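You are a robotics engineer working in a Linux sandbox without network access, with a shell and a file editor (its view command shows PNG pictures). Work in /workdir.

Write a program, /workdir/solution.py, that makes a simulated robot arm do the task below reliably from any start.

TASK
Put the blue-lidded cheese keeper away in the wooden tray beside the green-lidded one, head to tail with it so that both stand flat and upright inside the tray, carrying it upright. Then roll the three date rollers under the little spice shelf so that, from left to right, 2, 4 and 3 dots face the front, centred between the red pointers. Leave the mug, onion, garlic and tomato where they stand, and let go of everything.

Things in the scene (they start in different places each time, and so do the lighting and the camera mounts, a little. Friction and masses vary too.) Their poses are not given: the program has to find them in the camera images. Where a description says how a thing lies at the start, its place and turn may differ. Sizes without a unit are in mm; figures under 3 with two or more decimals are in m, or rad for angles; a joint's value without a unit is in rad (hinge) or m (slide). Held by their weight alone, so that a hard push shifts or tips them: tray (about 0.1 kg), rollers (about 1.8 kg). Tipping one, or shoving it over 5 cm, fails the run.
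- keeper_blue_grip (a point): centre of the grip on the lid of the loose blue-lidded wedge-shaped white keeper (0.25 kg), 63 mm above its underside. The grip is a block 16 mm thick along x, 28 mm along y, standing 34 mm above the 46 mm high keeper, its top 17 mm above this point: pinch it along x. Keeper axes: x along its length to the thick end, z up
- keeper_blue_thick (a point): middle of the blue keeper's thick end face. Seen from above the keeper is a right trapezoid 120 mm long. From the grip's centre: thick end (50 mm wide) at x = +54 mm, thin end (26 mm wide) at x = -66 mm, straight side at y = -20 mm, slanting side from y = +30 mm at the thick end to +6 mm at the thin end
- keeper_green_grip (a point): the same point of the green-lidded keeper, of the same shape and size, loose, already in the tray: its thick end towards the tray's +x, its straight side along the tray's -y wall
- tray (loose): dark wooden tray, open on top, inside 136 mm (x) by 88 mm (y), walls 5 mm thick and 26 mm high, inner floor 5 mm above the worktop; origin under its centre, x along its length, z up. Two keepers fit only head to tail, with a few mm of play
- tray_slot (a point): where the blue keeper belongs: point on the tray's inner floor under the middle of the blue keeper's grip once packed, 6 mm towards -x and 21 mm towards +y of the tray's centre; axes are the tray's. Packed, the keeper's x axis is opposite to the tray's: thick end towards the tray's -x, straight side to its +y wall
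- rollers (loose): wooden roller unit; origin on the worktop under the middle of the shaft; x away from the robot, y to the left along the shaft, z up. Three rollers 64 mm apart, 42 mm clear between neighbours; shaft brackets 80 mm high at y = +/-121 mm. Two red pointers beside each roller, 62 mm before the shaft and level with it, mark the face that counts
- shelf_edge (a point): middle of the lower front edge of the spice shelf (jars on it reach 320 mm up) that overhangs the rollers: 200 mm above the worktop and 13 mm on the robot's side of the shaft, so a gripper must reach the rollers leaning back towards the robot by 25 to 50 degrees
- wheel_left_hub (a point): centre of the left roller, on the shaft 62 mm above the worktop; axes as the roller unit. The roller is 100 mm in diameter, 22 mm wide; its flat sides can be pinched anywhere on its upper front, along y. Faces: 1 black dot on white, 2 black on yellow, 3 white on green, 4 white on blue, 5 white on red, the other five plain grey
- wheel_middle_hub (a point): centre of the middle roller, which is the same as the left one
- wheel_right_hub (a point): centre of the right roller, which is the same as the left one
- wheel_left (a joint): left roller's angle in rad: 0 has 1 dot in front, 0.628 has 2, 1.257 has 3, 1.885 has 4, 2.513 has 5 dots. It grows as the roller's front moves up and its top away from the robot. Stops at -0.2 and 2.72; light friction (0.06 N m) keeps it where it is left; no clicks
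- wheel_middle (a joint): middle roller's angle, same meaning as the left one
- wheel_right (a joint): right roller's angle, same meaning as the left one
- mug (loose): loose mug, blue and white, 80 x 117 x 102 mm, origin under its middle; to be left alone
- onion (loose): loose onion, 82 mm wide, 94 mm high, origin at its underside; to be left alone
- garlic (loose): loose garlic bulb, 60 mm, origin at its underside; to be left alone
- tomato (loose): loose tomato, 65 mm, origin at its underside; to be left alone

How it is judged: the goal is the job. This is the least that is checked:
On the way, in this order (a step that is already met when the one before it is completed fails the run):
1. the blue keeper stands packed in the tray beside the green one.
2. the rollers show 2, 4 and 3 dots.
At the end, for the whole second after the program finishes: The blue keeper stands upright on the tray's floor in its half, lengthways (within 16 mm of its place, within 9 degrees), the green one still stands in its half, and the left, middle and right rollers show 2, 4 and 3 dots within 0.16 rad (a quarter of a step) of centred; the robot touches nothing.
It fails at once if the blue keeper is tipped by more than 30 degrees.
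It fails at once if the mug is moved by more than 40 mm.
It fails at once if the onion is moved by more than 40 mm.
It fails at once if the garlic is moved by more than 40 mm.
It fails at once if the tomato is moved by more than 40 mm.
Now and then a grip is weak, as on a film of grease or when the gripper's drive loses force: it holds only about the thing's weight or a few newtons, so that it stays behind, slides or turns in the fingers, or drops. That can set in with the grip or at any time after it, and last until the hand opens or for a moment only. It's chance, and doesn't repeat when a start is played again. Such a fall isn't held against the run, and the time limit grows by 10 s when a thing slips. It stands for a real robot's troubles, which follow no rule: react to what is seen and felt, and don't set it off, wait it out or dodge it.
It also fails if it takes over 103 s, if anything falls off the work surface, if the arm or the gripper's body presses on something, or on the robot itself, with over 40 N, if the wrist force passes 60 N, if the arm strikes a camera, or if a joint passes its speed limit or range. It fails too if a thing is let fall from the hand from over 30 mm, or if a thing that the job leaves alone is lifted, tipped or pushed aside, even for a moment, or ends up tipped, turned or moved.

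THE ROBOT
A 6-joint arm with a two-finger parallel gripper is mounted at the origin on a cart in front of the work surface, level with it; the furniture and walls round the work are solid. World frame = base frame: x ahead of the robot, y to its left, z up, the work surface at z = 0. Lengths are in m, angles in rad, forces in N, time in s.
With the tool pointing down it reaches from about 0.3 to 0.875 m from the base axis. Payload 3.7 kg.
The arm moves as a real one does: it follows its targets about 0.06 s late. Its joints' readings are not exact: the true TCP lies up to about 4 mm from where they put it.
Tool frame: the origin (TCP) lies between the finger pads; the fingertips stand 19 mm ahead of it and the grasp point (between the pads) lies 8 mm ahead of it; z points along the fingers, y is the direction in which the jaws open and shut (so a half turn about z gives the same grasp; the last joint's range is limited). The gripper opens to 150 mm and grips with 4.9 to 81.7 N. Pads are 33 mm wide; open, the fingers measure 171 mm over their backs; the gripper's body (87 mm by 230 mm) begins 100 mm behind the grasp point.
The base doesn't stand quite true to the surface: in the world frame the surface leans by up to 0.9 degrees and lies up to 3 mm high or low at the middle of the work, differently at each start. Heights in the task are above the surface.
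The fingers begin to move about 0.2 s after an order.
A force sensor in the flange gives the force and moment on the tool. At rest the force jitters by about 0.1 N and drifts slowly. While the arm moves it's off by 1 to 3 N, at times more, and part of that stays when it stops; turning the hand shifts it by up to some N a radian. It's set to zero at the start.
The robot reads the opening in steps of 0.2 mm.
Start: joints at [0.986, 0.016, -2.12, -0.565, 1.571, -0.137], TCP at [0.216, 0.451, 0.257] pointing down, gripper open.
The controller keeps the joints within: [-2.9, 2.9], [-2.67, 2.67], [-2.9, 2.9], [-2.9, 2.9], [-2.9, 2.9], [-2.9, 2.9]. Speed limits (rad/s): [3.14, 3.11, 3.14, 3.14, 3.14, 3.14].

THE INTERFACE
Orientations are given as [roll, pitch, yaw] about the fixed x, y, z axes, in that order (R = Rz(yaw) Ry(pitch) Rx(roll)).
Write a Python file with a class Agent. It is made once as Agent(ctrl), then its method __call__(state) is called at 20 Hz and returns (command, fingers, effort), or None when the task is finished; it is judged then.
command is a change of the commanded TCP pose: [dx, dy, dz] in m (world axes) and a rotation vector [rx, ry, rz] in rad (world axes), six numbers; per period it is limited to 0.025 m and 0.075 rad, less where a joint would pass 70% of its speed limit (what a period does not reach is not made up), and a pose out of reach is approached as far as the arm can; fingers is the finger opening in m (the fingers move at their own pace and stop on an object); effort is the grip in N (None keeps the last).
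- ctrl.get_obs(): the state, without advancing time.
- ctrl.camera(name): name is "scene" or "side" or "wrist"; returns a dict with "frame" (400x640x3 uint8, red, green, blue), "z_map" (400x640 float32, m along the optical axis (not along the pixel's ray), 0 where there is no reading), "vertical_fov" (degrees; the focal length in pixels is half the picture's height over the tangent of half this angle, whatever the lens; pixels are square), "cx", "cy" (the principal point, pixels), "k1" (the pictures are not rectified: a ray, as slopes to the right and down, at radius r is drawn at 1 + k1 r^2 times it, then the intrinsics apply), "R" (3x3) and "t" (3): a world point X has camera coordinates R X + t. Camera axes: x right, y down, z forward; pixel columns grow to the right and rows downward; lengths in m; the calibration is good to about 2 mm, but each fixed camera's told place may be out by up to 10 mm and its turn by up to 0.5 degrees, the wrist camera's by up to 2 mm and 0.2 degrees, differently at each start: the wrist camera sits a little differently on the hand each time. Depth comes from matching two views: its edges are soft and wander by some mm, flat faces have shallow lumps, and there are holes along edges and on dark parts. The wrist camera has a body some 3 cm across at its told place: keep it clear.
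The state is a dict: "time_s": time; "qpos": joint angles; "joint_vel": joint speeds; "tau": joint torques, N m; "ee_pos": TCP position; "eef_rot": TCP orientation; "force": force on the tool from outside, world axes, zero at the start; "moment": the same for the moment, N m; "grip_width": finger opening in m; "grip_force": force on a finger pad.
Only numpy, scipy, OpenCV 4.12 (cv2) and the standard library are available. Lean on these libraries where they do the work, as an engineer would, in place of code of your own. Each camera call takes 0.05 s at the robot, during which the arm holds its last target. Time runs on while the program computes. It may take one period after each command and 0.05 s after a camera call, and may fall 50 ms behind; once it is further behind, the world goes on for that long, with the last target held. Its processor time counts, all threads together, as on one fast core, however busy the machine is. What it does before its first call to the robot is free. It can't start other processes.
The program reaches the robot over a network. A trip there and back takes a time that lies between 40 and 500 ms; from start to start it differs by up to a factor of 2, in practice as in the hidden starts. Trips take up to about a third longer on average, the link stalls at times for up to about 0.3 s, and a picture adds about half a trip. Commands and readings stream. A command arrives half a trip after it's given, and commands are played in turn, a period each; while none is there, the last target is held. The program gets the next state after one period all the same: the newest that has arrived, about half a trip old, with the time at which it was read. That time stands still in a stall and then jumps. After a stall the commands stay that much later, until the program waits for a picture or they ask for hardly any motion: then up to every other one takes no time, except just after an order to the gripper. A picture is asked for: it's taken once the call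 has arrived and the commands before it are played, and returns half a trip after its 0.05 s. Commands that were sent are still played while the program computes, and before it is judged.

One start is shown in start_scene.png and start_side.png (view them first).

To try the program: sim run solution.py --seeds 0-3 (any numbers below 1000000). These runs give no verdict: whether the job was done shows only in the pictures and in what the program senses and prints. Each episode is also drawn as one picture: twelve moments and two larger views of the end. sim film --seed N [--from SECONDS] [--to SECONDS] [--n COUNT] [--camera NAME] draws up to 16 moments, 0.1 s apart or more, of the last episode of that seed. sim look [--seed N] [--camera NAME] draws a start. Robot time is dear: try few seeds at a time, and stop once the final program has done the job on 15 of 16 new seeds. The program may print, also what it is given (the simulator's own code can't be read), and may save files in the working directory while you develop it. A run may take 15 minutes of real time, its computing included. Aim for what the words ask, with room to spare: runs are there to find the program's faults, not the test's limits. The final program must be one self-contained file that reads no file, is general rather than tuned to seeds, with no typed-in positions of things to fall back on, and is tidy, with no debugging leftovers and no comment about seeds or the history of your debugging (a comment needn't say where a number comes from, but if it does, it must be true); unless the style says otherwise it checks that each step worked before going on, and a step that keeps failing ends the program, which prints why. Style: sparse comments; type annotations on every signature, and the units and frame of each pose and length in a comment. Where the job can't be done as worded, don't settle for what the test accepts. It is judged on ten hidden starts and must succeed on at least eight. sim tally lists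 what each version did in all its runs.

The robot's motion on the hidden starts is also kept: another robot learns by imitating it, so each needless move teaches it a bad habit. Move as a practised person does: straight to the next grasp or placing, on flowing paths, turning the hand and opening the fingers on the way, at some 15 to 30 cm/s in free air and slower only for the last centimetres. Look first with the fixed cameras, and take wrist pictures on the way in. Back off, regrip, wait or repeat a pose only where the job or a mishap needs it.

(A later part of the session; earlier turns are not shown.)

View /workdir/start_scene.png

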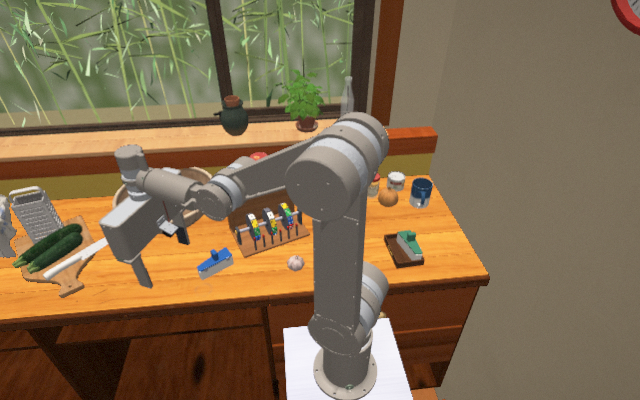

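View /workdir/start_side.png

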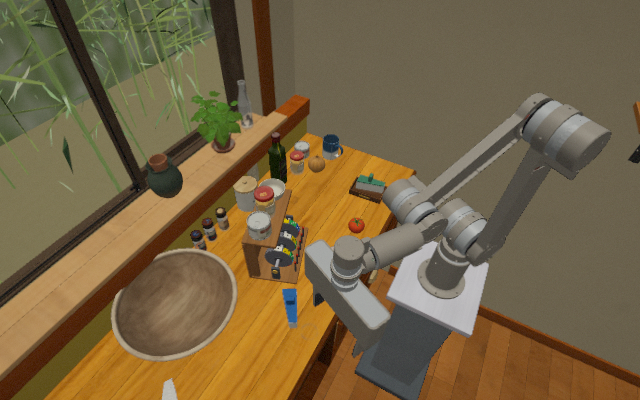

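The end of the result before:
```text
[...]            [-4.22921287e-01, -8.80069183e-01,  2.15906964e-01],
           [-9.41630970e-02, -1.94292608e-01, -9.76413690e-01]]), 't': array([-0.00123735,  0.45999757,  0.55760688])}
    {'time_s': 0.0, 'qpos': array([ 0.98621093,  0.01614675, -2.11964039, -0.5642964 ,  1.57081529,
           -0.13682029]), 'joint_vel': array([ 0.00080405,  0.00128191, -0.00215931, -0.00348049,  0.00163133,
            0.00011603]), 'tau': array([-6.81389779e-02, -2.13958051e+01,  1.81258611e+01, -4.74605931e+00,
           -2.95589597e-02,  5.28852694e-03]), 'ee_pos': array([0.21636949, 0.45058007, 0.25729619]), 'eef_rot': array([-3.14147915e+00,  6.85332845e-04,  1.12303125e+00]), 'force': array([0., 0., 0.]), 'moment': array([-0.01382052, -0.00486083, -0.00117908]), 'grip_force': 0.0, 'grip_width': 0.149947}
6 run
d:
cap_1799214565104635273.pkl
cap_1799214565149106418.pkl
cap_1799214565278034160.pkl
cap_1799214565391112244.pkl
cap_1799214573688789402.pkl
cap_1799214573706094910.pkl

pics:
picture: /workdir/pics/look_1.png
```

```bash
cd /workdir; cat > v.py <<'E'
import pickle,glob,cv2,numpy as np
fs=sorted(glob.glob('d/cap_*.pkl'))
A=[];B=[]
for f in fs:
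    o=pickle.load(open(f,'rb'))
    print(f,o['scene']['t'])
    A.append(cv2.resize(o['scene']['frame'][130:310,150:490,::-1],None,fx=2.5,fy=2.5,interpolation=cv2.INTER_CUBIC))
    B.append(cv2.resize(o['side']['frame'][120:360,200:440,::-1],None,fx=2.5,fy=2.5,interpolation=cv2.INTER_CUBIC))
cv2.imwrite('a.png',np.vstack([np.hstack(A[i:i+2]) for i in (0,2,4)]))
cv2.imwrite('b.png',np.vstack([np.hstack(B[i:i+3]) for i in (0,3)]))
E
python3 v.py
```

View /workdir/a.png

View /workdir/b.png

View /workdir/pics/look_1.png

```text
d/cap_1799214565104635273.pkl [0.05742598 0.43039161 1.03768757]
d/cap_1799214565149106418.pkl [0.05171787 0.41973648 1.04988699]
d/cap_1799214565278034160.pkl [0.07743849 0.4436439  1.03064151]
d/cap_1799214565391112244.pkl [0.05799037 0.41928056 1.04657625]
d/cap_1799214573688789402.pkl [0.081982   0.44995283 1.02946881]
d/cap_1799214573706094910.pkl [0.06260117 0.43774435 1.06371363]
```

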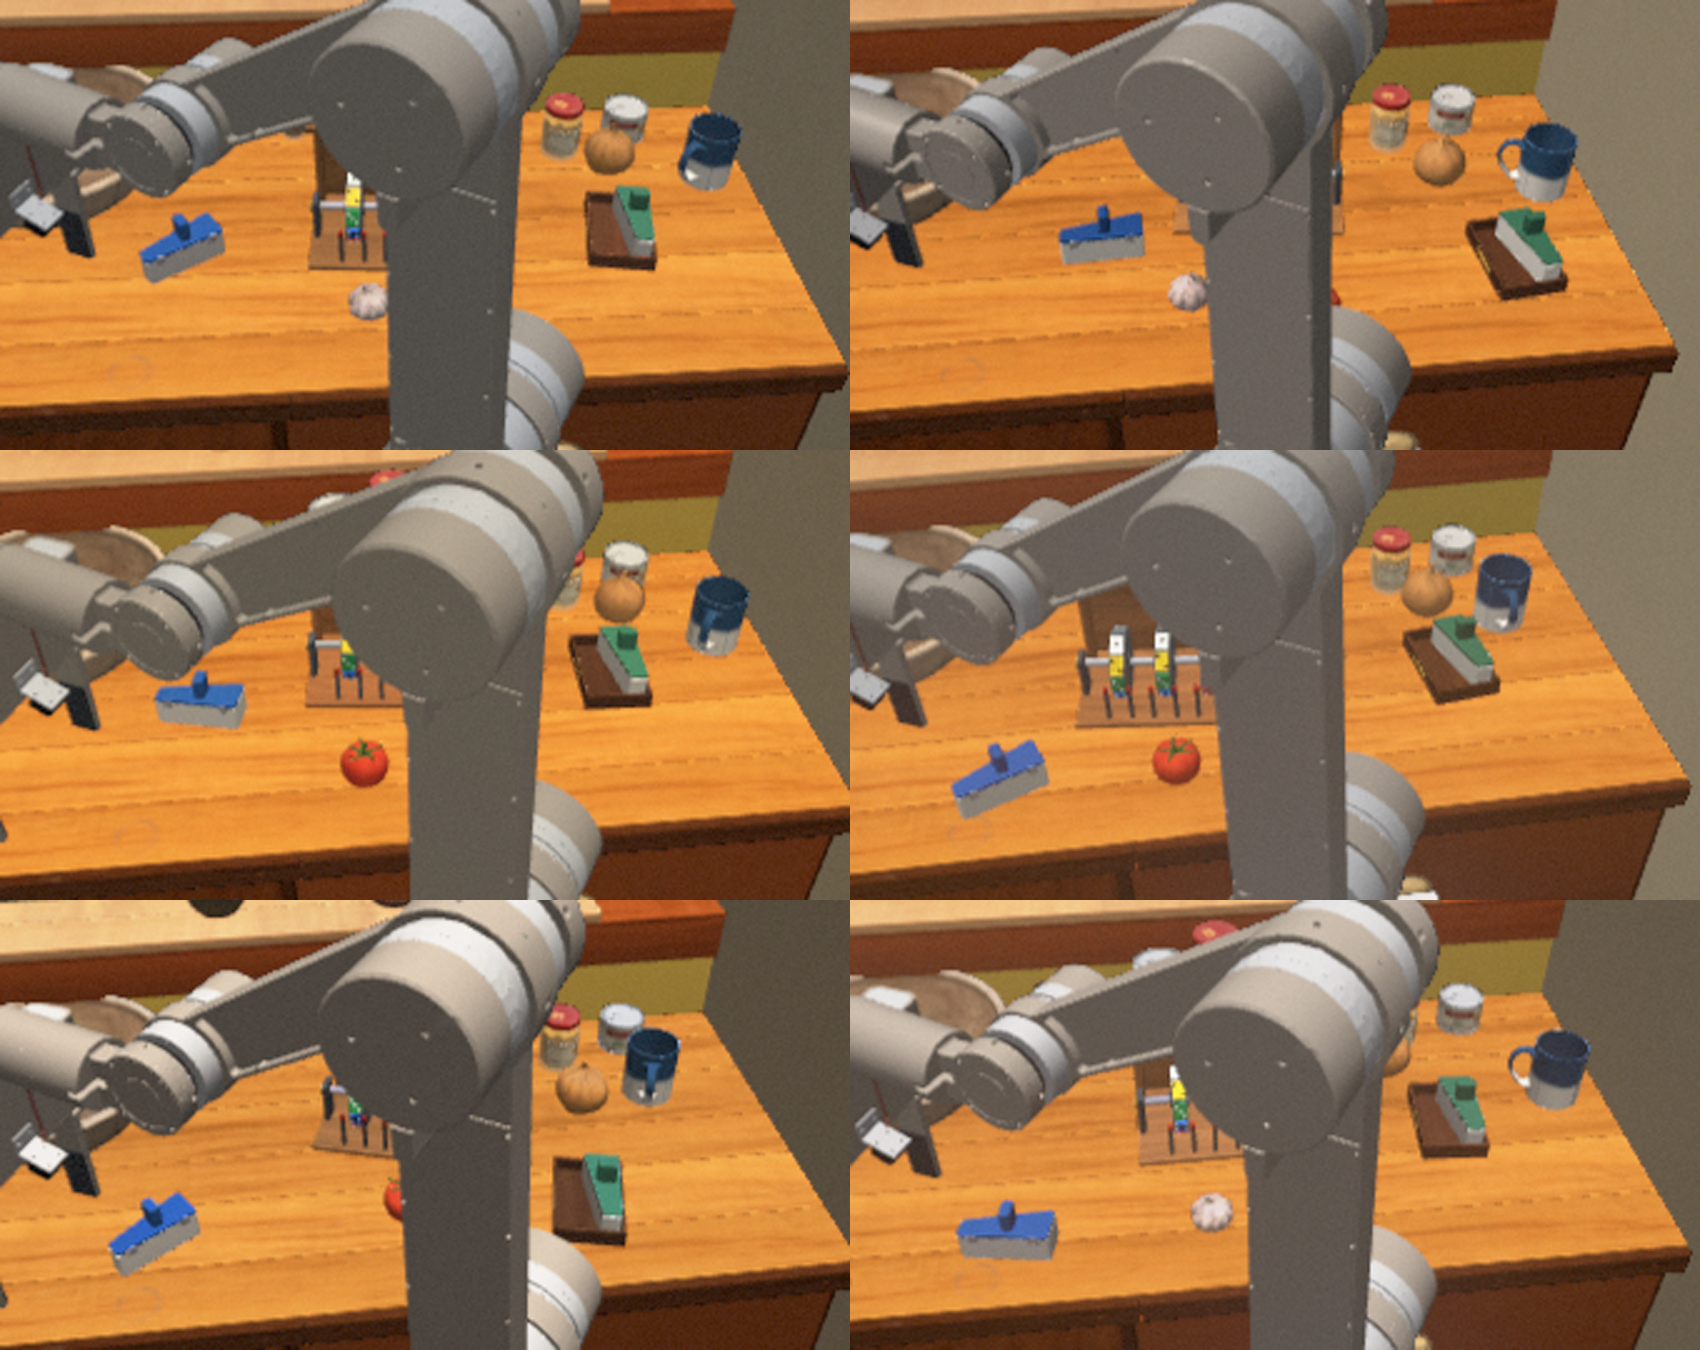

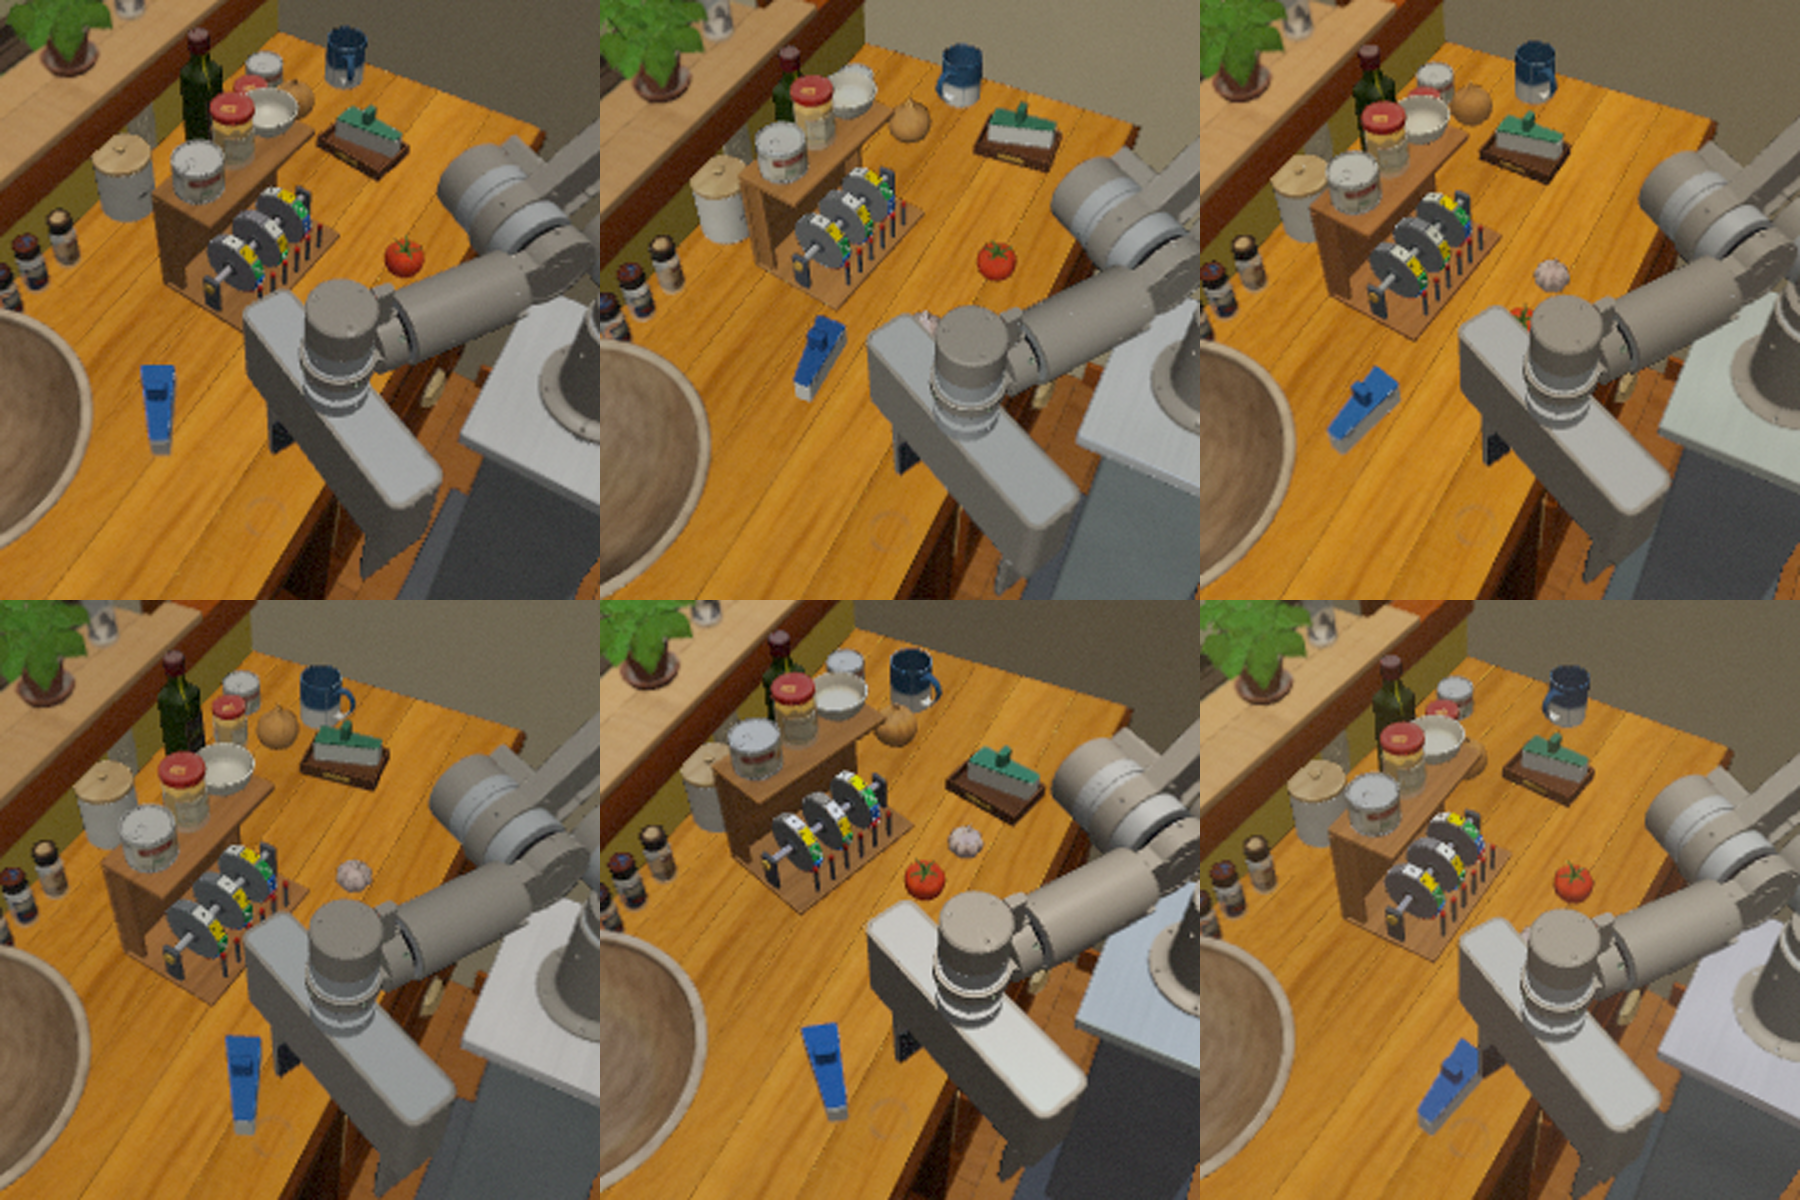

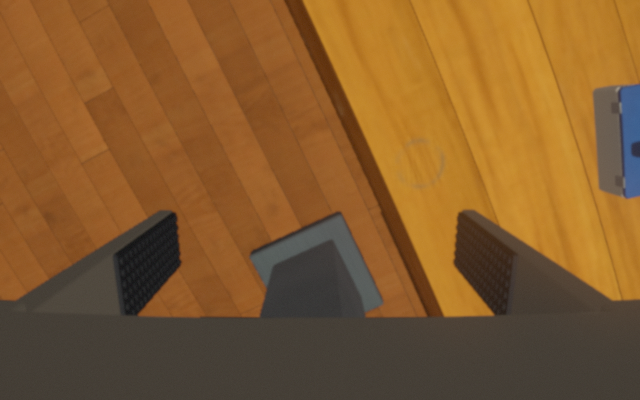

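```bash
cd /workdir; cat > u.py <<'E'
import pickle,glob,cv2,numpy as np
from scipy.spatial.transform import Rotation as Ro
np.set_printoptions(precision=4,suppress=True,linewidth=160)
def cloud(c):
    f=200/np.tan(np.radians(c['vertical_fov'])/2)
    v,u=np.mgrid[:400,:640]
    d=np.stack([(u-c['cx'])/f,(v-c['cy'])/f],-1);r=d.copy()
    for _ in range(8): r=d/(1+c['k1']*(r**2).sum(-1,keepdims=True))
    P=np.dstack([r,np.ones((400,640))])*c['z_map'][...,None]
    return (P-c['t'])@c['R']
def ortho(c,x0=.2,x1=1.,y0=-.6,y1=.6,s=800,r=2):
    P=cloud(c)[c['z_map']>0];C=c['frame'][c['z_map']>0]
    m=(P[:,2]>-.03)&(P[:,2]<.35);P=P[m];C=C[m]
    im=np.zeros((int((x1-x0)*s),int((y1-y0)*s),3),np.uint8)
    for i in np.argsort(P[:,2]):
        cv2.circle(im,(int((y1-P[i,1])*s),int((x1-P[i,0])*s)),r,[int(k) for k in C[i,::-1]],-1)
    return im
E
cat > v.py <<'E'
from u import *
fs=sorted(glob.glob('d/cap_*.pkl'))
for f in fs:
    o=pickle.load(open(f,'rb'))
    st=o['st'];w=o['wrist'];R=Ro.from_euler('xyz',st['eef_rot']).as_matrix()
    print(R.T@(-w['R'].T@w['t']-st['ee_pos']))
    for n in('scene','side'):
        c=o[n];P=cloud(c);h=cv2.cvtColor(c['frame'],cv2.COLOR_RGB2HSV)
        ok=(c['z_map']>0)&(P[...,2]>0.02)&(P[...,2]<.1)&(h[...,1]>120)
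        b=ok&(h[...,0]>100)&(h[...,0]<125)&(P[...,1]>.1);g=ok&(h[...,0]>60)&(h[...,0]<90)&(P[...,1]<-.15)
        print(n,-c['R'].T@c['t'],b.sum(),np.median(P[b],0),g.sum(),np.median(P[g],0))
print(R.T@w['R'].T)
o=pickle.load(open(fs[3],'rb'))
cv2.imwrite('a.png',np.vstack([ortho(o['scene']),ortho(o['side'])]))
D=[cv2.applyColorMap(np.uint8(np.clip(cloud(o[n])[...,2]+.02,0,.25)*1000),cv2.COLORMAP_TURBO)*(o[n]['z_map']>0)[...,None].astype(np.uint8) for n in('scene','side','wrist')]
cv2.imwrite('b.png',np.vstack(D))
E
python3 v.py
```

View /workdir/a.png

View /workdir/b.png

```text
[ 0.0696  0.0018 -0.1878]
scene [-0.5426  0.1147  0.9786] 245 [0.5229 0.3578 0.0445] 3 [ 0.5522 -0.3071  0.0619]
side [0.0552 0.8126 1.0872] 291 [0.5259 0.3617 0.0487] 19 [ 0.5425 -0.309   0.0585]
[ 0.0695  0.0018 -0.1878]
scene [-0.5414  0.096   0.9893] 221 [0.5255 0.2348 0.0458] 14 [ 0.4487 -0.3738  0.0458]
side [0.0929 0.8066 1.1022] 252 [0.5425 0.2447 0.0492] 82 [ 0.4743 -0.369   0.0418]
[ 0.0695  0.0018 -0.1879]
scene [-0.5026  0.1238  0.9986] 255 [0.5351 0.3343 0.0463] 0 [nan nan nan]
side [0.1033 0.8215 1.1042] 295 [0.5331 0.3349 0.0421] 27 [ 0.5592 -0.2941  0.0469]
[ 0.0695  0.0018 -0.1878]
scene [-0.5326  0.0952  0.9909] 235 [0.379  0.3583 0.0535] 0 [nan nan nan]
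side [0.0722 0.807  1.0856] 356 [0.3756 0.377  0.042 ] 82 [ 0.5419 -0.2921  0.0384]
[ 0.0696  0.0018 -0.1879]
scene [-0.5256  0.1213  0.9889] 299 [0.4123 0.3895 0.0496] 74 [ 0.4055 -0.2208  0.049 ]
side [0.0996 0.7968 1.0964] 362 [0.4164 0.3982 0.0484] 139 [ 0.4172 -0.2158  0.0448]
[ 0.0696  0.0018 -0.1878]
scene [-0.5134  0.1319  1.0228] 281 [0.3584 0.3598 0.0512] 0 [nan nan nan]
side [0.0891 0.8234 1.1057] 274 [0.371  0.3709 0.0427] 0 [nan nan nan]
[[-0.0003 -0.9765 -0.2155]
 [ 1.     -0.0002 -0.0007]
 [ 0.0006 -0.2155  0.9765]]
numpy/_core/fromnumeric.py:3860: RuntimeWarning: Mean of empty slice.
  return _methods._mean(a, axis=axis, dtype=dtype,
numpy/_core/_methods.py:136: RuntimeWarning: invalid value encountered in divide
  ret = um.true_divide(
```

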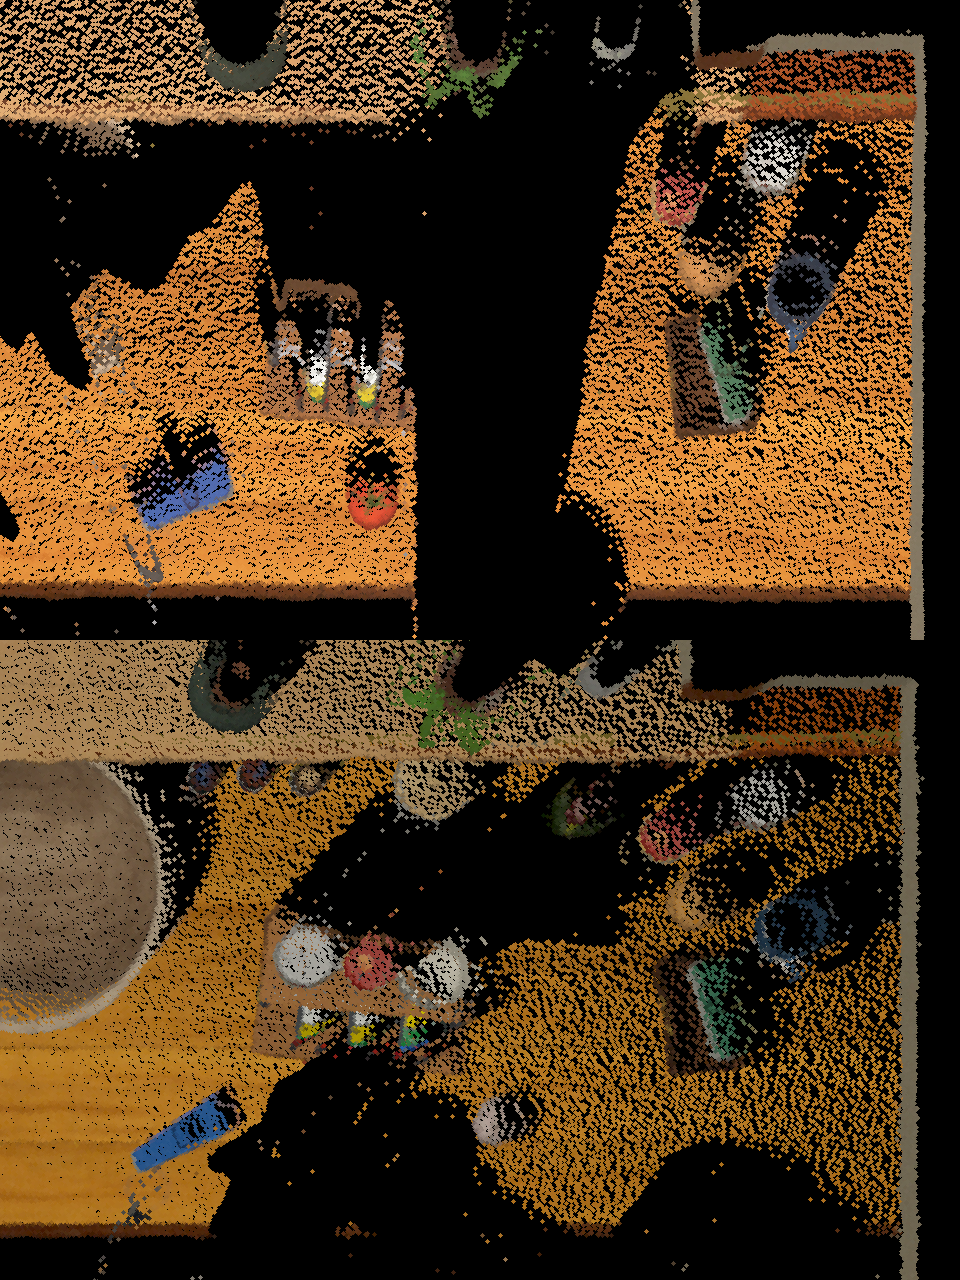

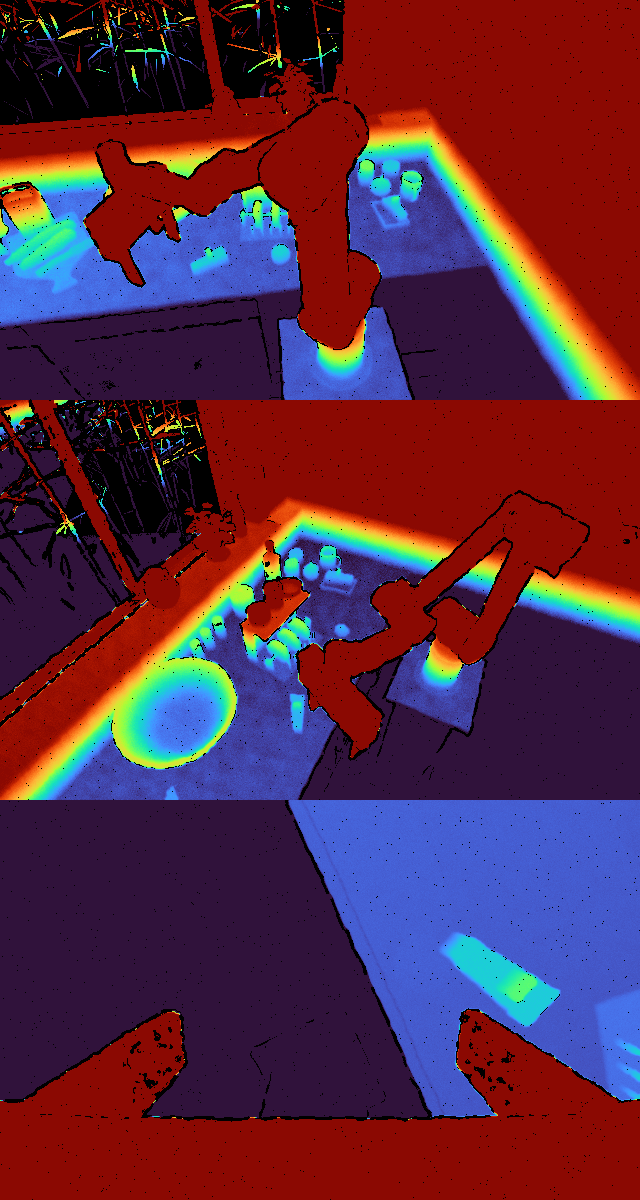

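```bash
cd /workdir; cat > v.py <<'E'
from u import *
fs=sorted(glob.glob('d/cap_*.pkl'))
rows=[]
for f in fs:
    o=pickle.load(open(f,'rb'));c=o['side'];P=cloud(c)[c['z_map']>0];C=c['frame'][c['z_map']>0]
    r=[]
    for lo,hi in((.01,.06),(.06,.13),(.18,.23),(.23,.34)):
        im=np.zeros((400,500,3),np.uint8)+40
        m=(P[:,2]>lo)&(P[:,2]<hi)
        for p,k in zip(P[m],C[m]): cv2.circle(im,(int((.32-p[1])*1000),int((.8-p[0])*1000)),2,[int(a) for a in k[::-1]],-1)
        r.append(im)
    rows.append(np.hstack(r))
cv2.imwrite('a.png',np.vstack(rows[:4]))
for f in fs[:3]:
  o=pickle.load(open(f,'rb'))
  for n in('scene','side'):
    c=o[n];P=cloud(c);h=cv2.cvtColor(c['frame'],cv2.COLOR_RGB2HSV)
    g=(c['z_map']>0)&(P[...,2]>0.02)&(P[...,2]<.1)&(h[...,0]>50)&(h[...,0]<95)&(P[...,1]<-.15)&(h[...,1]>50)
    print(n,g.sum(),np.percentile(h[g],[10,50,90],axis=0).ravel())
E
python3 v.py
```

View /workdir/a.png

```text
scene 195 [ 73.  93.  67.  75. 110. 134.  76. 114. 139.]
side 150 [ 68.8  78.8  57.   74.  113.  113.   76.  122.  117. ]
scene 225 [ 72.   94.4  64.4  74.  112.  113.   74.6 119.  118. ]
side 141 [ 66.  82.  78.  74. 123. 102.  75. 131. 109.]
scene 203 [ 69.   97.2  80.   70.  108.  138.   71.  113.  145. ]
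side 148 [ 63.7  79.   75.7  71.  115.  121.   73.  123.  125. ]
```

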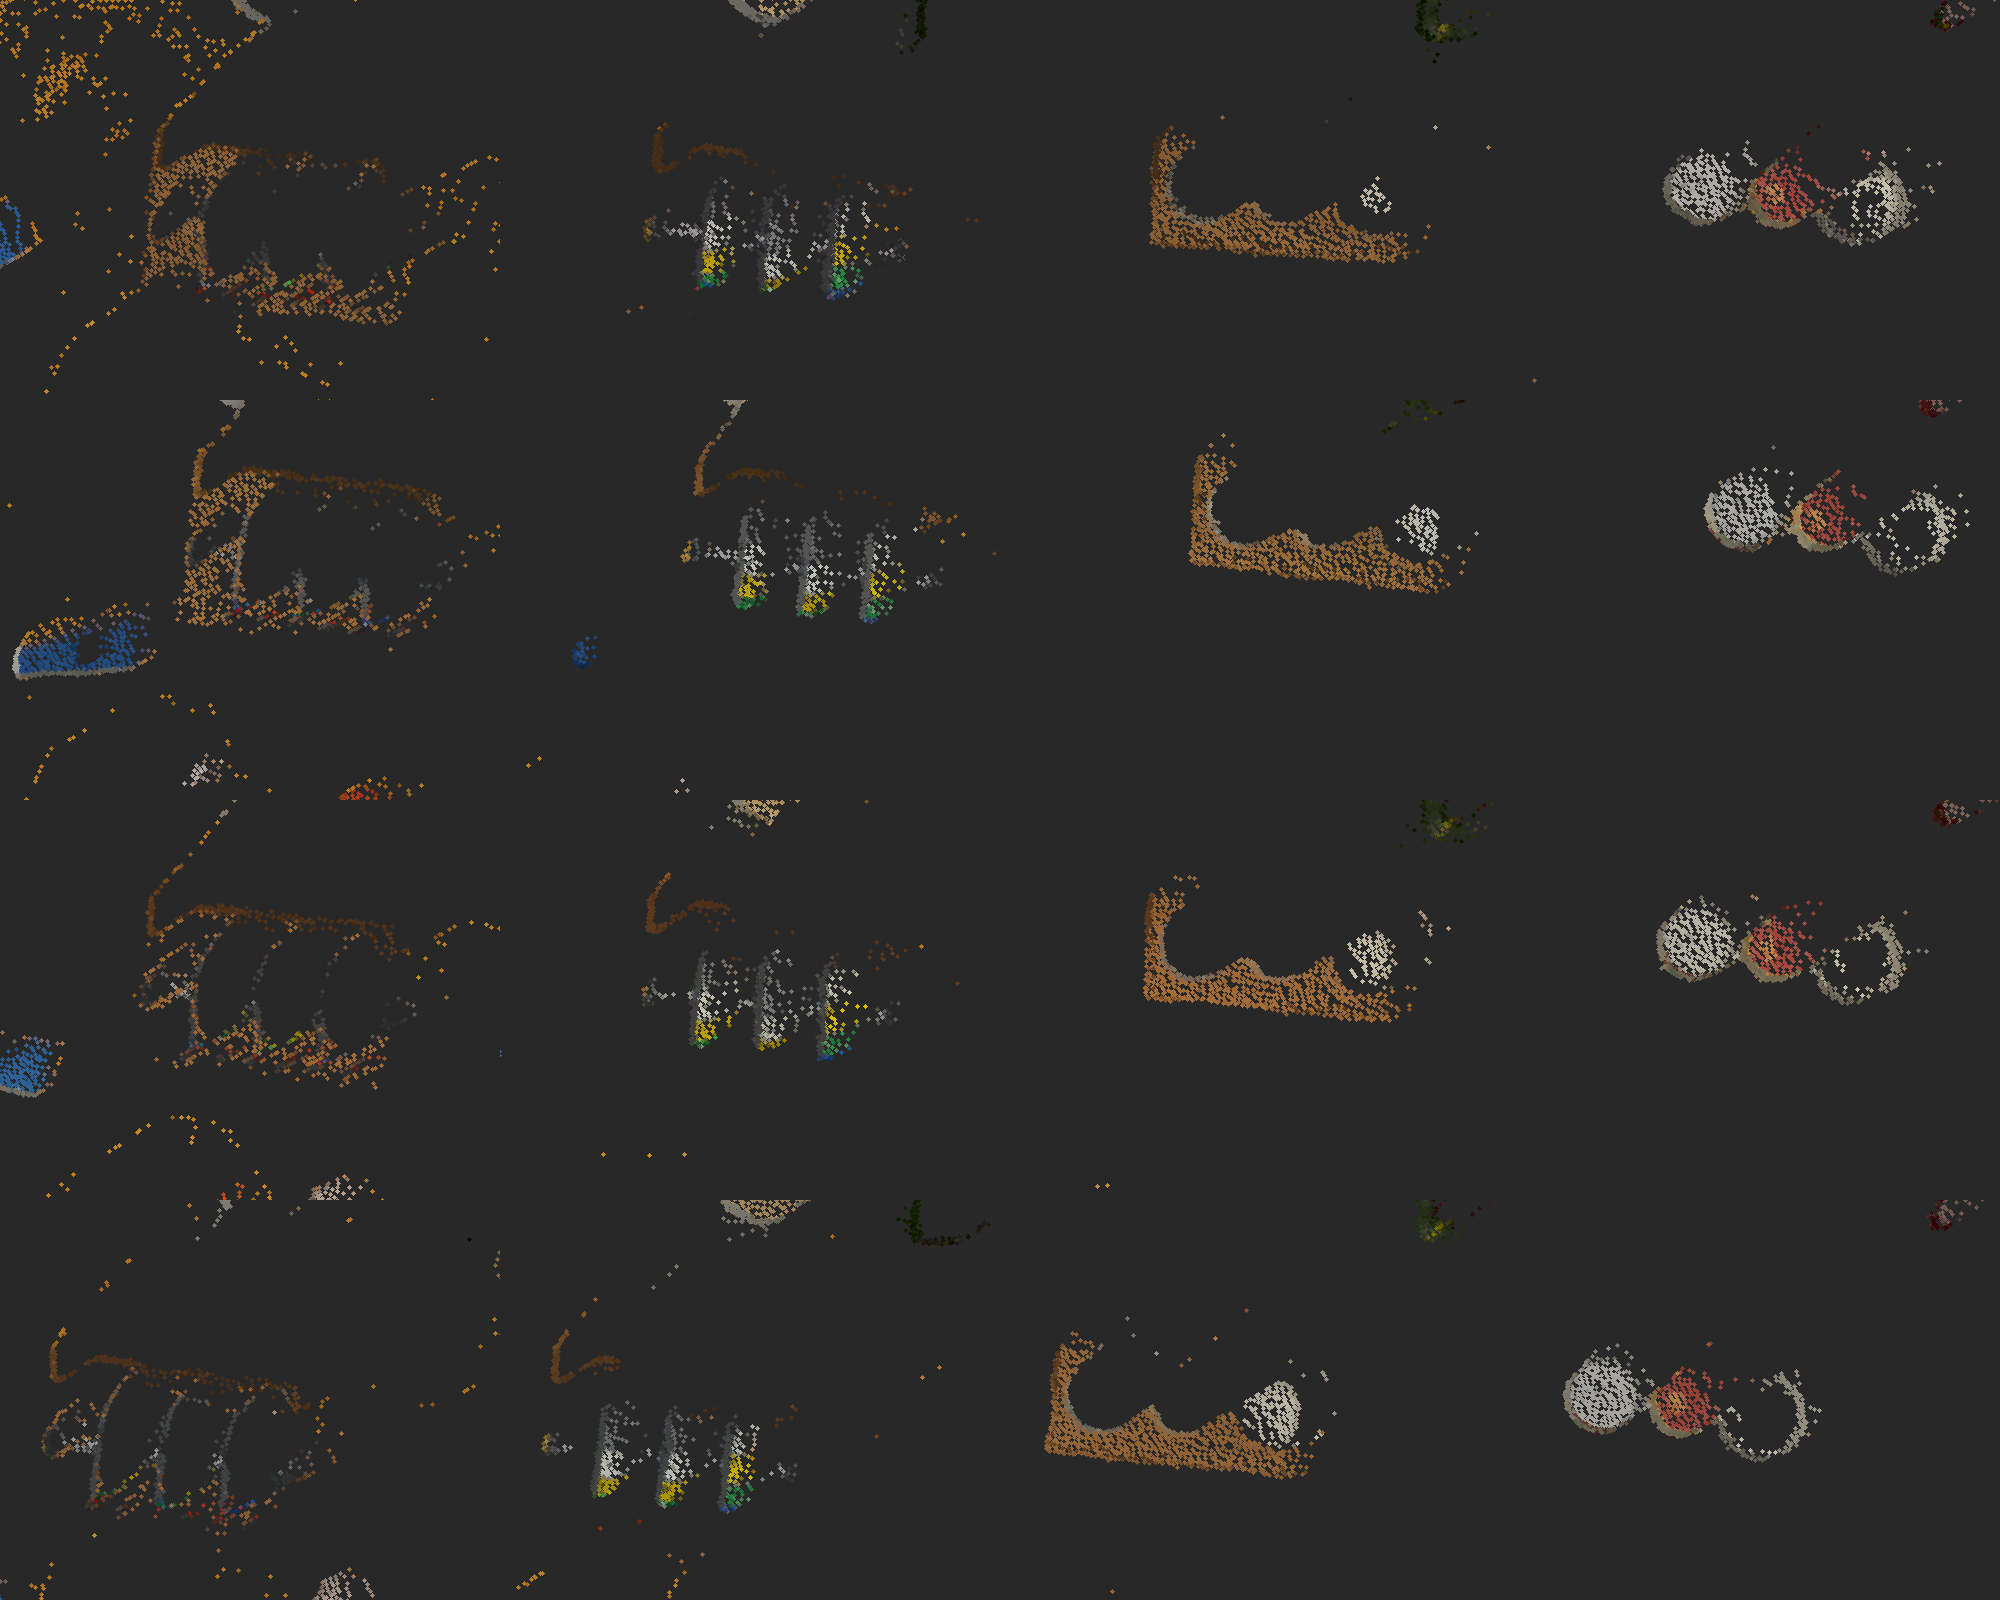

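```bash
cd /workdir; cat > p1.py <<'E'
"""Pack the blue cheese keeper into the tray, then set the date rollers to 2, 4, 3.

Lengths are in m and angles in rad. A pose is [x, y, z, roll, pitch, yaw] in the world
frame unless its comment says otherwise; a hand pose is the pose of the TCP.
"""
from collections.abc import Callable, Generator, Sequence
from functools import lru_cache
from typing import Any

import cv2
import numpy as np
from scipy.interpolate import BSpline
from scipy.ndimage import gaussian_filter1d
from scipy.optimize import least_squares
from scipy.spatial.transform import Rotation

cv2.setNumThreads(1)

Array = np.ndarray
Command = tuple[Array, float, float]
Steps = Generator[Command, None, Any]

PERIOD = 0.05  # s
UP = np.array([0.0, 0.0, 1.0])
GRASP_AHEAD = 0.008  # m, grasp point along tool z

# Keeper frame: origin at the centre of the grip, x to the thick end, z up; m.
GRIP_HEIGHT = 0.063
LID_Z = -0.017
LID_OUTLINE = np.array([[0.054, -0.020], [0.054, 0.030], [-0.066, 0.006], [-0.066, -0.020]])
GRIP_OUTLINE = np.array([[0.008, -0.014], [0.008, 0.014], [-0.008, 0.014], [-0.008, -0.014]])
LID_THICKNESS = 0.004
BLUE_HUES, GREEN_HUES = (98, 125), (55, 92)  # OpenCV hue

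# Tray frame: origin on the worktop under its centre; m.
TRAY_FLOOR = 0.005
TRAY_RIM = 0.026
TRAY_INSIDE = np.array([0.068, 0.044])  # half sizes
TRAY_WALL = 0.005
SLOT = np.array([-0.006, 0.021])

# Roller frame: origin at the middle hub, x away from the robot, y along the shaft; m.
HUB_HEIGHT = 0.062
SHELF_FRONT = -0.013
SHELF_HALF_LENGTH = 0.135
SHELF_TOP = 0.21  # above the worktop


class Failure(Exception):
    """A step that cannot be completed."""


def wrap(angle: Any) -> Any:
    return (angle + np.pi) % (2 * np.pi) - np.pi


def turn_of(pose: Array) -> Rotation:
    return Rotation.from_euler("xyz", pose[3:])


def to_world(pose: Array, local: Any) -> Array:
    """Points in the frame of `pose` -> world frame, m."""
    return turn_of(pose).apply(np.asarray(local, float)) + pose[:3]


def to_local(pose: Array, world: Array) -> Array:
    """World points -> frame of `pose`, m."""
    return (world - pose[:3]) @ turn_of(pose).as_matrix()


def upright(position: Any, yaw: float) -> Array:
    """Level pose at a world position, m."""
    return np.r_[position, 0.0, 0.0, yaw]


def shifted(pose: Array, offset: Any) -> Array:
    """`pose` moved by an offset in world axes, m."""
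    return pose + np.r_[offset, 0.0, 0.0, 0.0]


def prism(outline: Array, low: float, high: float) -> Array:
    """Corners of an outline extruded between two heights; m, in the outline's frame."""
    return np.vstack([np.c_[outline, np.full(len(outline), z)] for z in (low, high)])


@lru_cache
def pixel_rays(focal: float, cx: float, cy: float, k1: float, shape: tuple[int, int]) -> Array:
    """Ray of each pixel in the camera frame, scaled to unit depth."""
    rows, cols = np.indices(shape, np.float32)
    x, y = (cols - cx) / focal, (rows - cy) / focal
    drawn, scale = x * x + y * y, np.float32(1.0)
    for _ in range(5):
        scale = 1 / (1 + k1 * drawn * scale * scale)
    return np.dstack([x * scale, y * scale, np.ones_like(x)])


class View:
    """One picture, with the world point (m) and height over the worktop (m) of each pixel."""

    def __init__(self, shot: dict[str, Any]) -> None:
        self.rgb, self.depth = shot["frame"], shot["z_map"]
        self.R, self.t, self.k1 = np.asarray(shot["R"]), np.asarray(shot["t"]), float(shot["k1"])
        self.centre = np.array([shot["cx"], shot["cy"]])
        self.focal = float(self.depth.shape[0] / 2 / np.tan(np.radians(shot["vertical_fov"]) / 2))
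        self.eye = -self.R.T @ self.t
        self.hue, self.sat, self.val = cv2.split(cv2.cvtColor(self.rgb, cv2.COLOR_RGB2HSV))
        self.valid = self.depth > 0
        self.rays = pixel_rays(self.focal, float(shot["cx"]), float(shot["cy"]), self.k1,
                               self.depth.shape)
        self.points = cv2.transform(self.rays * self.depth[..., None], np.c_[self.R.T, self.eye])
        self.plane = self._fit_worktop()
        self.height = cv2.transform(self.points, np.r_[-self.plane[:2], 1, -self.plane[2]][None])

    def _fit_worktop(self) -> Array:
        """(a, b, c) of the plane z = a x + b y + c; world frame, m."""
        wood = (self.valid & (self.hue > 8) & (self.hue < 28) & (self.sat > 150))[::5, ::5]
        points = self.points[::5, ::5][wood].astype(float)
        points = points[np.abs(points[:, 2]) < 0.03]
        if len(points) < 100:
            return np.zeros(3)
        basis = np.c_[points[:, :2], np.ones(len(points))]
        plane = np.array([0.0, 0.0, np.median(points[:, 2])])
        for band in (0.010, 0.005, 0.003):
            near = np.abs(basis @ plane - points[:, 2]) < band
            plane = np.linalg.lstsq(basis[near], points[near, 2], rcond=None)[0]
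        return plane

    def worktop(self, point: Array) -> float:
        """World z of the worktop under a world point, m."""
        return float(self.plane[:2] @ point[:2] + self.plane[2])

    def project(self, world: Array) -> Array:
        """World points (m) -> pixel (column, row)."""
        camera = world @ self.R.T + self.t
        slope = camera[..., :2] / camera[..., 2:]
        return self.centre + self.focal * slope * (1 + self.k1 * (slope**2).sum(-1, keepdims=True))

    def coloured(self, hues: tuple[int, int], min_sat: int = 70) -> Array:
        return cv2.inRange(self.hue, *hues).astype(bool) & (self.sat > min_sat) & (self.val > 25)

    def outside_hull(self, corners: Array, pixels: Array) -> Array:
        """Signed distance (px) of integer pixels from the outline of a convex body (world, m)."""
        camera = corners @ self.R.T + self.t
        hull = cv2.convexHull(np.float32(camera[:, :2] / camera[:, 2:]), returnPoints=False)[:, 0]
        hull = camera[hull, :2] / camera[hull, 2:]
        edges = np.roll(hull, -1, 0) - hull
        normals = edges[:, ::-1] * [1, -1] / np.linalg.norm(edges, axis=1, keepdims=True)
        slopes = self.rays[pixels[:, 1], pixels[:, 0], :2]
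        return self.focal * (slopes @ normals.T - (normals * hull).sum(1)).max(1)


def blobs(mask: Array, min_area: int) -> list[Array]:
    """Connected parts of a mask, largest first."""
    _, labels, stats, _ = cv2.connectedComponentsWithStats(mask.astype(np.uint8))
    areas = stats[1:, cv2.CC_STAT_AREA]
    return [labels == i + 1 for i in np.argsort(-areas)[:8] if areas[i] >= min_area]


def outline_pixels(mask: Array) -> Array:
    """(column, row) along a mask's outer edges, leaving out the picture's border."""
    contours, _ = cv2.findContours(mask.astype(np.uint8), cv2.RETR_EXTERNAL, cv2.CHAIN_APPROX_NONE)
    pixels = np.vstack(contours)[:, 0]
    return pixels[((pixels > 1) & (pixels < np.array(mask.shape[::-1]) - 2)).all(1)]


def fit_lid(view: View, pixels: Array, guess: Array) -> tuple[Array, float]:
    """Keeper pose whose lid matches the outline pixels, and the mean mismatch in m."""
    parts = prism(LID_OUTLINE, LID_Z - LID_THICKNESS, LID_Z), prism(GRIP_OUTLINE, LID_Z, -LID_Z)
    pixel_size = np.linalg.norm(guess[:3] - view.eye) / view.focal

    def pose_of(change: Array) -> Array:
        return guess + [change[0], change[1], 0, 0, 0, change[2]]

    def misfit(change: Array) -> Array:
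        return np.minimum(*(view.outside_hull(to_world(pose_of(change), part), pixels)
                            for part in parts)) + 0.5

    fit = least_squares(misfit, np.zeros(3), loss="soft_l1", x_scale=[1, 1, 25], max_nfev=15,
                        ftol=1e-3)
    return pose_of(fit.x), float(np.abs(fit.fun).mean() * pixel_size)


def find_keeper(view: View, hues: tuple[int, int]) -> tuple[Array, float] | None:
    """Pose of a standing keeper with this lid colour, and the fit's mismatch in m."""
    colour = view.coloured(hues)
    found = []
    for blob in blobs(colour, 60):
        points, heights = view.points[blob & view.valid], view.height[blob & view.valid]
        if len(points) < 50 or not 0.03 < np.median(heights) < 0.066:
            continue
        lid = points[np.abs(heights - np.median(heights)) < 0.012].astype(float)
        middle = np.median(lid, axis=0)
        _, spread, axes = np.linalg.svd(lid[:, :2] - lid[:, :2].mean(0), full_matrices=False)
        if not 0.02 < spread[0] / np.sqrt(len(lid)) < 0.05:
            continue
        floor = TRAY_FLOOR if hues == GREEN_HUES else 0.0
        position = np.r_[middle[:2], view.worktop(middle) + floor + GRIP_HEIGHT]
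        yaw = np.arctan2(axes[0, 1], axes[0, 0])
        pixels = outline_pixels(blob)
        found += [fit_lid(view, pixels, upright(position, wrap(yaw + flip))) for flip in (0, np.pi)]
    return min(found, key=lambda fit: fit[1], default=None)


def find_shelf(view: View) -> Array | None:
    """Rough roller-frame pose from the front edge and left end of the shelf over the rollers."""
    faces = view.points[view.coloured((45, 85), 110) & view.valid
                        & (np.abs(view.height - 0.08) < 0.04)]
    board = (view.valid & (np.abs(view.height - SHELF_TOP) < 0.012) & view.coloured((5, 22), 90))
    best, best_votes = None, 0
    for blob in blobs(cv2.morphologyEx(board.astype(np.uint8), cv2.MORPH_CLOSE, np.ones((3, 3))), 150):
        points = view.points[blob & board][:, :2].astype(float)
        yaws = np.radians(np.arange(-40, 40.1, 0.5))
        ahead = points @ np.array([np.cos(yaws), np.sin(yaws)])
        fronts = np.percentile(ahead, 1.5, axis=0)
        i = np.argmin(ahead.mean(0) - fronts + 0 * yaws) if False else np.argmax((ahead < fronts + 0.008).sum(0))
        left = np.percentile(points @ [-np.sin(yaws[i]), np.cos(yaws[i])], 99)
        hub = to_world(upright(np.zeros(3), yaws[i]),
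                       [fronts[i] - SHELF_FRONT, left - SHELF_HALF_LENGTH, 0])
        pose = upright(hub + UP * (view.worktop(hub) + HUB_HEIGHT), yaws[i])
        votes = (np.abs(to_local(pose, faces)) < [0.08, 0.11, 0.08]).all(1).sum()
        if votes > best_votes:
            best, best_votes = pose, votes
    return best


def plan_path(poses: Sequence[Array], speed: float, end_speed: float | None = None,
              end_length: float = 0.02) -> Array:
    """Hand poses, one per period, on a curve that rounds the corners at the given poses.

    Speeds are in m/s; `end_speed` holds for the last `end_length` m.
    """
    acceleration, turn_rate = 0.7, 1.15  # m/s^2, rad/s
    degree = min(2, len(poses) - 1)
    knots = np.r_[np.zeros(degree), np.linspace(0, 1, len(poses) - degree + 1), np.ones(degree)]
    curve = BSpline(knots, np.array(poses), degree)(np.linspace(0, 1, 200))
    moves = np.diff(curve, axis=0)
    steps = np.maximum(np.linalg.norm(moves[:, :3], axis=1),
                       np.linalg.norm(moves[:, 3:], axis=1) * speed / turn_rate) + 1e-9
    along = np.r_[0, np.cumsum(steps)]
    bend = np.linalg.norm(np.diff(moves[:, :3] / steps[:, None], axis=0), axis=1) / steps[1:]
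    limit = np.r_[0, np.minimum(speed, np.sqrt(1.5 * acceleration / (bend + 1e-9))), 0]
    if end_speed is not None:
        limit = np.where(along[-1] - along < end_length, np.minimum(limit, end_speed), limit)
    gain = 2 * acceleration * np.abs(along[:, None] - along)
    limit = np.sqrt((limit**2 + gain).min(1))
    times = np.r_[0, np.cumsum(2 * steps / (limit[1:] + limit[:-1]))]
    ticks = np.arange(-1, np.ceil(times[-1] / PERIOD) + 2) * PERIOD
    progress = gaussian_filter1d(np.interp(ticks, times, along), 0.8, mode="nearest")[1:]
    progress[-1] = along[-1]
    return np.column_stack([np.interp(progress, along, column) for column in curve.T])


class Arm:
    """Streams hand poses and finger orders, one command per period."""

    def __init__(self, ctrl: Any) -> None:
        self.ctrl = ctrl
        self.state = ctrl.get_obs()
        self.pose = np.r_[self.state["ee_pos"], self.state["eef_rot"]]  # last commanded hand pose
        self.pose[3] %= 2 * np.pi
        self.opening = float(self.state["grip_width"])  # m
        self.effort = 20.0  # N

    def step(self, pose: Array) -> Steps:
        change = np.r_[pose[:3] - self.pose[:3], (turn_of(pose) * turn_of(self.pose).inv()).as_rotvec()]
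        self.pose = pose.copy()
        yield change, self.opening, self.effort

    def hold(self, seconds: float, until: Callable[[], bool] = bool) -> Steps:
        """Keeps still; returns whether `until` ended the wait."""
        for _ in range(round(seconds / PERIOD)):
            if until():
                return True
            yield from self.step(self.pose)
        return until()

    def follow(self, path: Array, until: Callable[[], bool] = bool) -> Steps:
        """Plays hand poses; returns whether `until` cut the path short."""
        for pose in path:
            if until():
                return True
            yield from self.step(pose)
        return False

    def move(self, *poses: Array, speed: float = 0.28, end_speed: float | None = None,
             end_length: float = 0.02, until: Callable[[], bool] = bool) -> Steps:
        """Moves past the given hand poses to the last one; speeds in m/s, length in m."""
        return (yield from self.follow(plan_path([self.pose, *poses], speed, end_speed, end_length), until))

    def look(self, camera: str) -> View:
        view = View(self.ctrl.camera(camera))
        self.state = self.ctrl.get_obs()
        return view
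E
cat > v.py <<'E'
from u import *
import time
from p1 import *
for f in sorted(glob.glob('d/cap_*.pkl')):
    o=pickle.load(open(f,'rb'));print()
    for n in('scene','side','wrist'):
        t=time.process_time();v=View(o[n]);t1=time.process_time()
        print(n,v.plane,find_keeper(v,BLUE_HUES),find_keeper(v,GREEN_HUES),find_shelf(v) if n=='side' else '',round(t1-t,3),round(time.process_time()-t1,3))
E
OMP_NUM_THREADS=1 python3 v.py
```

```text

scene [ 0.0193  0.0006 -0.0127] (array([ 0.531 ,  0.3608,  0.0606,  0.    ,  0.    , -1.0164]), 0.0013855748669124755) (array([ 0.5499, -0.3105,  0.0655,  0.    ,  0.    , -0.1866]), 0.0016849614653695996)  0.026 0.066
side [ 0.0183 -0.0052 -0.0054] (array([ 0.5321,  0.3552,  0.0653,  0.    ,  0.    , -0.9993]), 0.0010339394224988326) (array([ 0.547 , -0.3148,  0.0742,  0.    ,  0.    , -0.2056]), 0.0020925330077691405) [ 0.5581  0.0356  0.0667  0.      0.     -0.0698] 0.013 0.054
wrist [ 0.0126  0.0077 -0.0084] (array([ 0.5309,  0.3548,  0.064 ,  0.    ,  0.    , -1.0135]), 0.0008695693875646757) None  0.014 0.045

scene [ 0.007   0.0167 -0.0076] (array([ 0.5309,  0.237 ,  0.063 ,  0.    ,  0.    , -1.5342]), 0.0016761243990888264) (array([ 0.4535, -0.3761,  0.0572,  0.    ,  0.    ,  0.0918]), 0.0026008165475457433)  0.007 0.08
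side [ 0.0091  0.0139 -0.0069] (array([ 0.5466,  0.2402,  0.0645,  0.    ,  0.    , -1.5267]), 0.0015155903512601404) (array([ 0.4739, -0.3713,  0.0603,  0.    ,  0.    ,  0.1075]), 0.002727516910503838) [ 0.6341 -0.0015  0.0608  0.      0.     -0.1222] 0.006 0.059
wrist [ 0.004   0.0134 -0.0019] None None  0.006 0.003

scene [-0.0069  0.004   0.0005] (array([ 0.5396,  0.3371,  0.0611,  0.    ,  0.    , -1.7963]), 0.0016127579502525765) (array([ 0.5728, -0.2902,  0.0634,  0.    ,  0.    , -0.0479]), 0.002167107046726965)  0.008 0.129
side [-0.0157 -0.0037  0.0057] (array([ 0.534 ,  0.3301,  0.059 ,  0.    ,  0.    , -1.8119]), 0.0013044842808769158) (array([ 0.5652, -0.2978,  0.0658,  0.    ,  0.    , -0.0247]), 0.0024429354534260244) [ 0.6024  0.045   0.058   0.      0.     -0.096 ] 0.007 0.053
wrist [-0.0133  0.0023  0.0065] (array([ 0.5378,  0.332 ,  0.0632,  0.    ,  0.    , -1.8132]), 0.000874060386239236) None  0.006 0.036

scene [-0.0005  0.0146  0.002 ] (array([ 0.3819,  0.3621,  0.07  ,  0.    ,  0.    , -1.1876]), 0.002900768879497826) (array([ 0.5328, -0.3161,  0.0652,  0.    ,  0.    , -2.8324]), 0.003887341980053233)  0.006 0.047
side [-0.0059  0.011  -0.006 ] (array([ 0.3799,  0.3728,  0.0591,  0.    ,  0.    , -1.1438]), 0.001221411662269905) (array([ 0.5442, -0.2969,  0.0555,  0.    ,  0.    ,  0.1053]), 0.0025211307819281385) [ 0.5468  0.139   0.0543  0.      0.     -0.1134] 0.005 0.057
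wrist [-0.0032  0.0122  0.0027] (array([ 0.3856,  0.3648,  0.0691,  0.    ,  0.    , -1.1549]), 0.0008333748413370528) None  0.007 0.03

scene [-0.0009  0.0088 -0.    ] (array([ 0.4201,  0.3925,  0.0661,  0.    ,  0.    , -0.965 ]), 0.001426981367214733) (array([ 0.4177, -0.2236,  0.0657,  0.    ,  0.    , -0.2059]), 0.0017373308465854866)  0.006 0.07
side [ 0.002   0.0145 -0.0035] (array([ 0.4212,  0.3944,  0.0662,  0.    ,  0.    , -0.9569]), 0.0010724191898419874) (array([ 0.42  , -0.2227,  0.0622,  0.    ,  0.    , -0.239 ]), 0.0021297333820023117) [ 0.6226  0.0288  0.0602  0.      0.     -0.3142] 0.005 0.052
wrist [-0.0005  0.0158 -0.0012] (array([ 0.4226,  0.3912,  0.0679,  0.    ,  0.    , -0.961 ]), 0.000996354155426804) None  0.006 0.023

scene [-0.0112 -0.0044  0.0106] (array([ 0.3616,  0.3668,  0.068 ,  0.    ,  0.    , -1.7239]), 0.0028598547154224203) (array([ 0.5294, -0.2934,  0.0741,  0.    ,  0.    , -0.1232]), 0.004308297108620208)  0.008 0.044
side [-0.0135 -0.0006  0.0021] (array([ 0.3709,  0.3618,  0.0598,  0.    ,  0.    , -1.7206]), 0.0020006809723897637) (array([ 0.5505, -0.2972,  0.0628,  0.    ,  0.    , -0.0514]), 0.003623376925564678) [0.5895 0.0637 0.0561 0.     0.     0.    ] 0.006 0.051
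wrist [-0.0103 -0.      0.0071] (array([ 0.3721,  0.3638,  0.0662,  0.    ,  0.    , -1.7398]), 0.0025434648978721174) None  0.007 0.027
```

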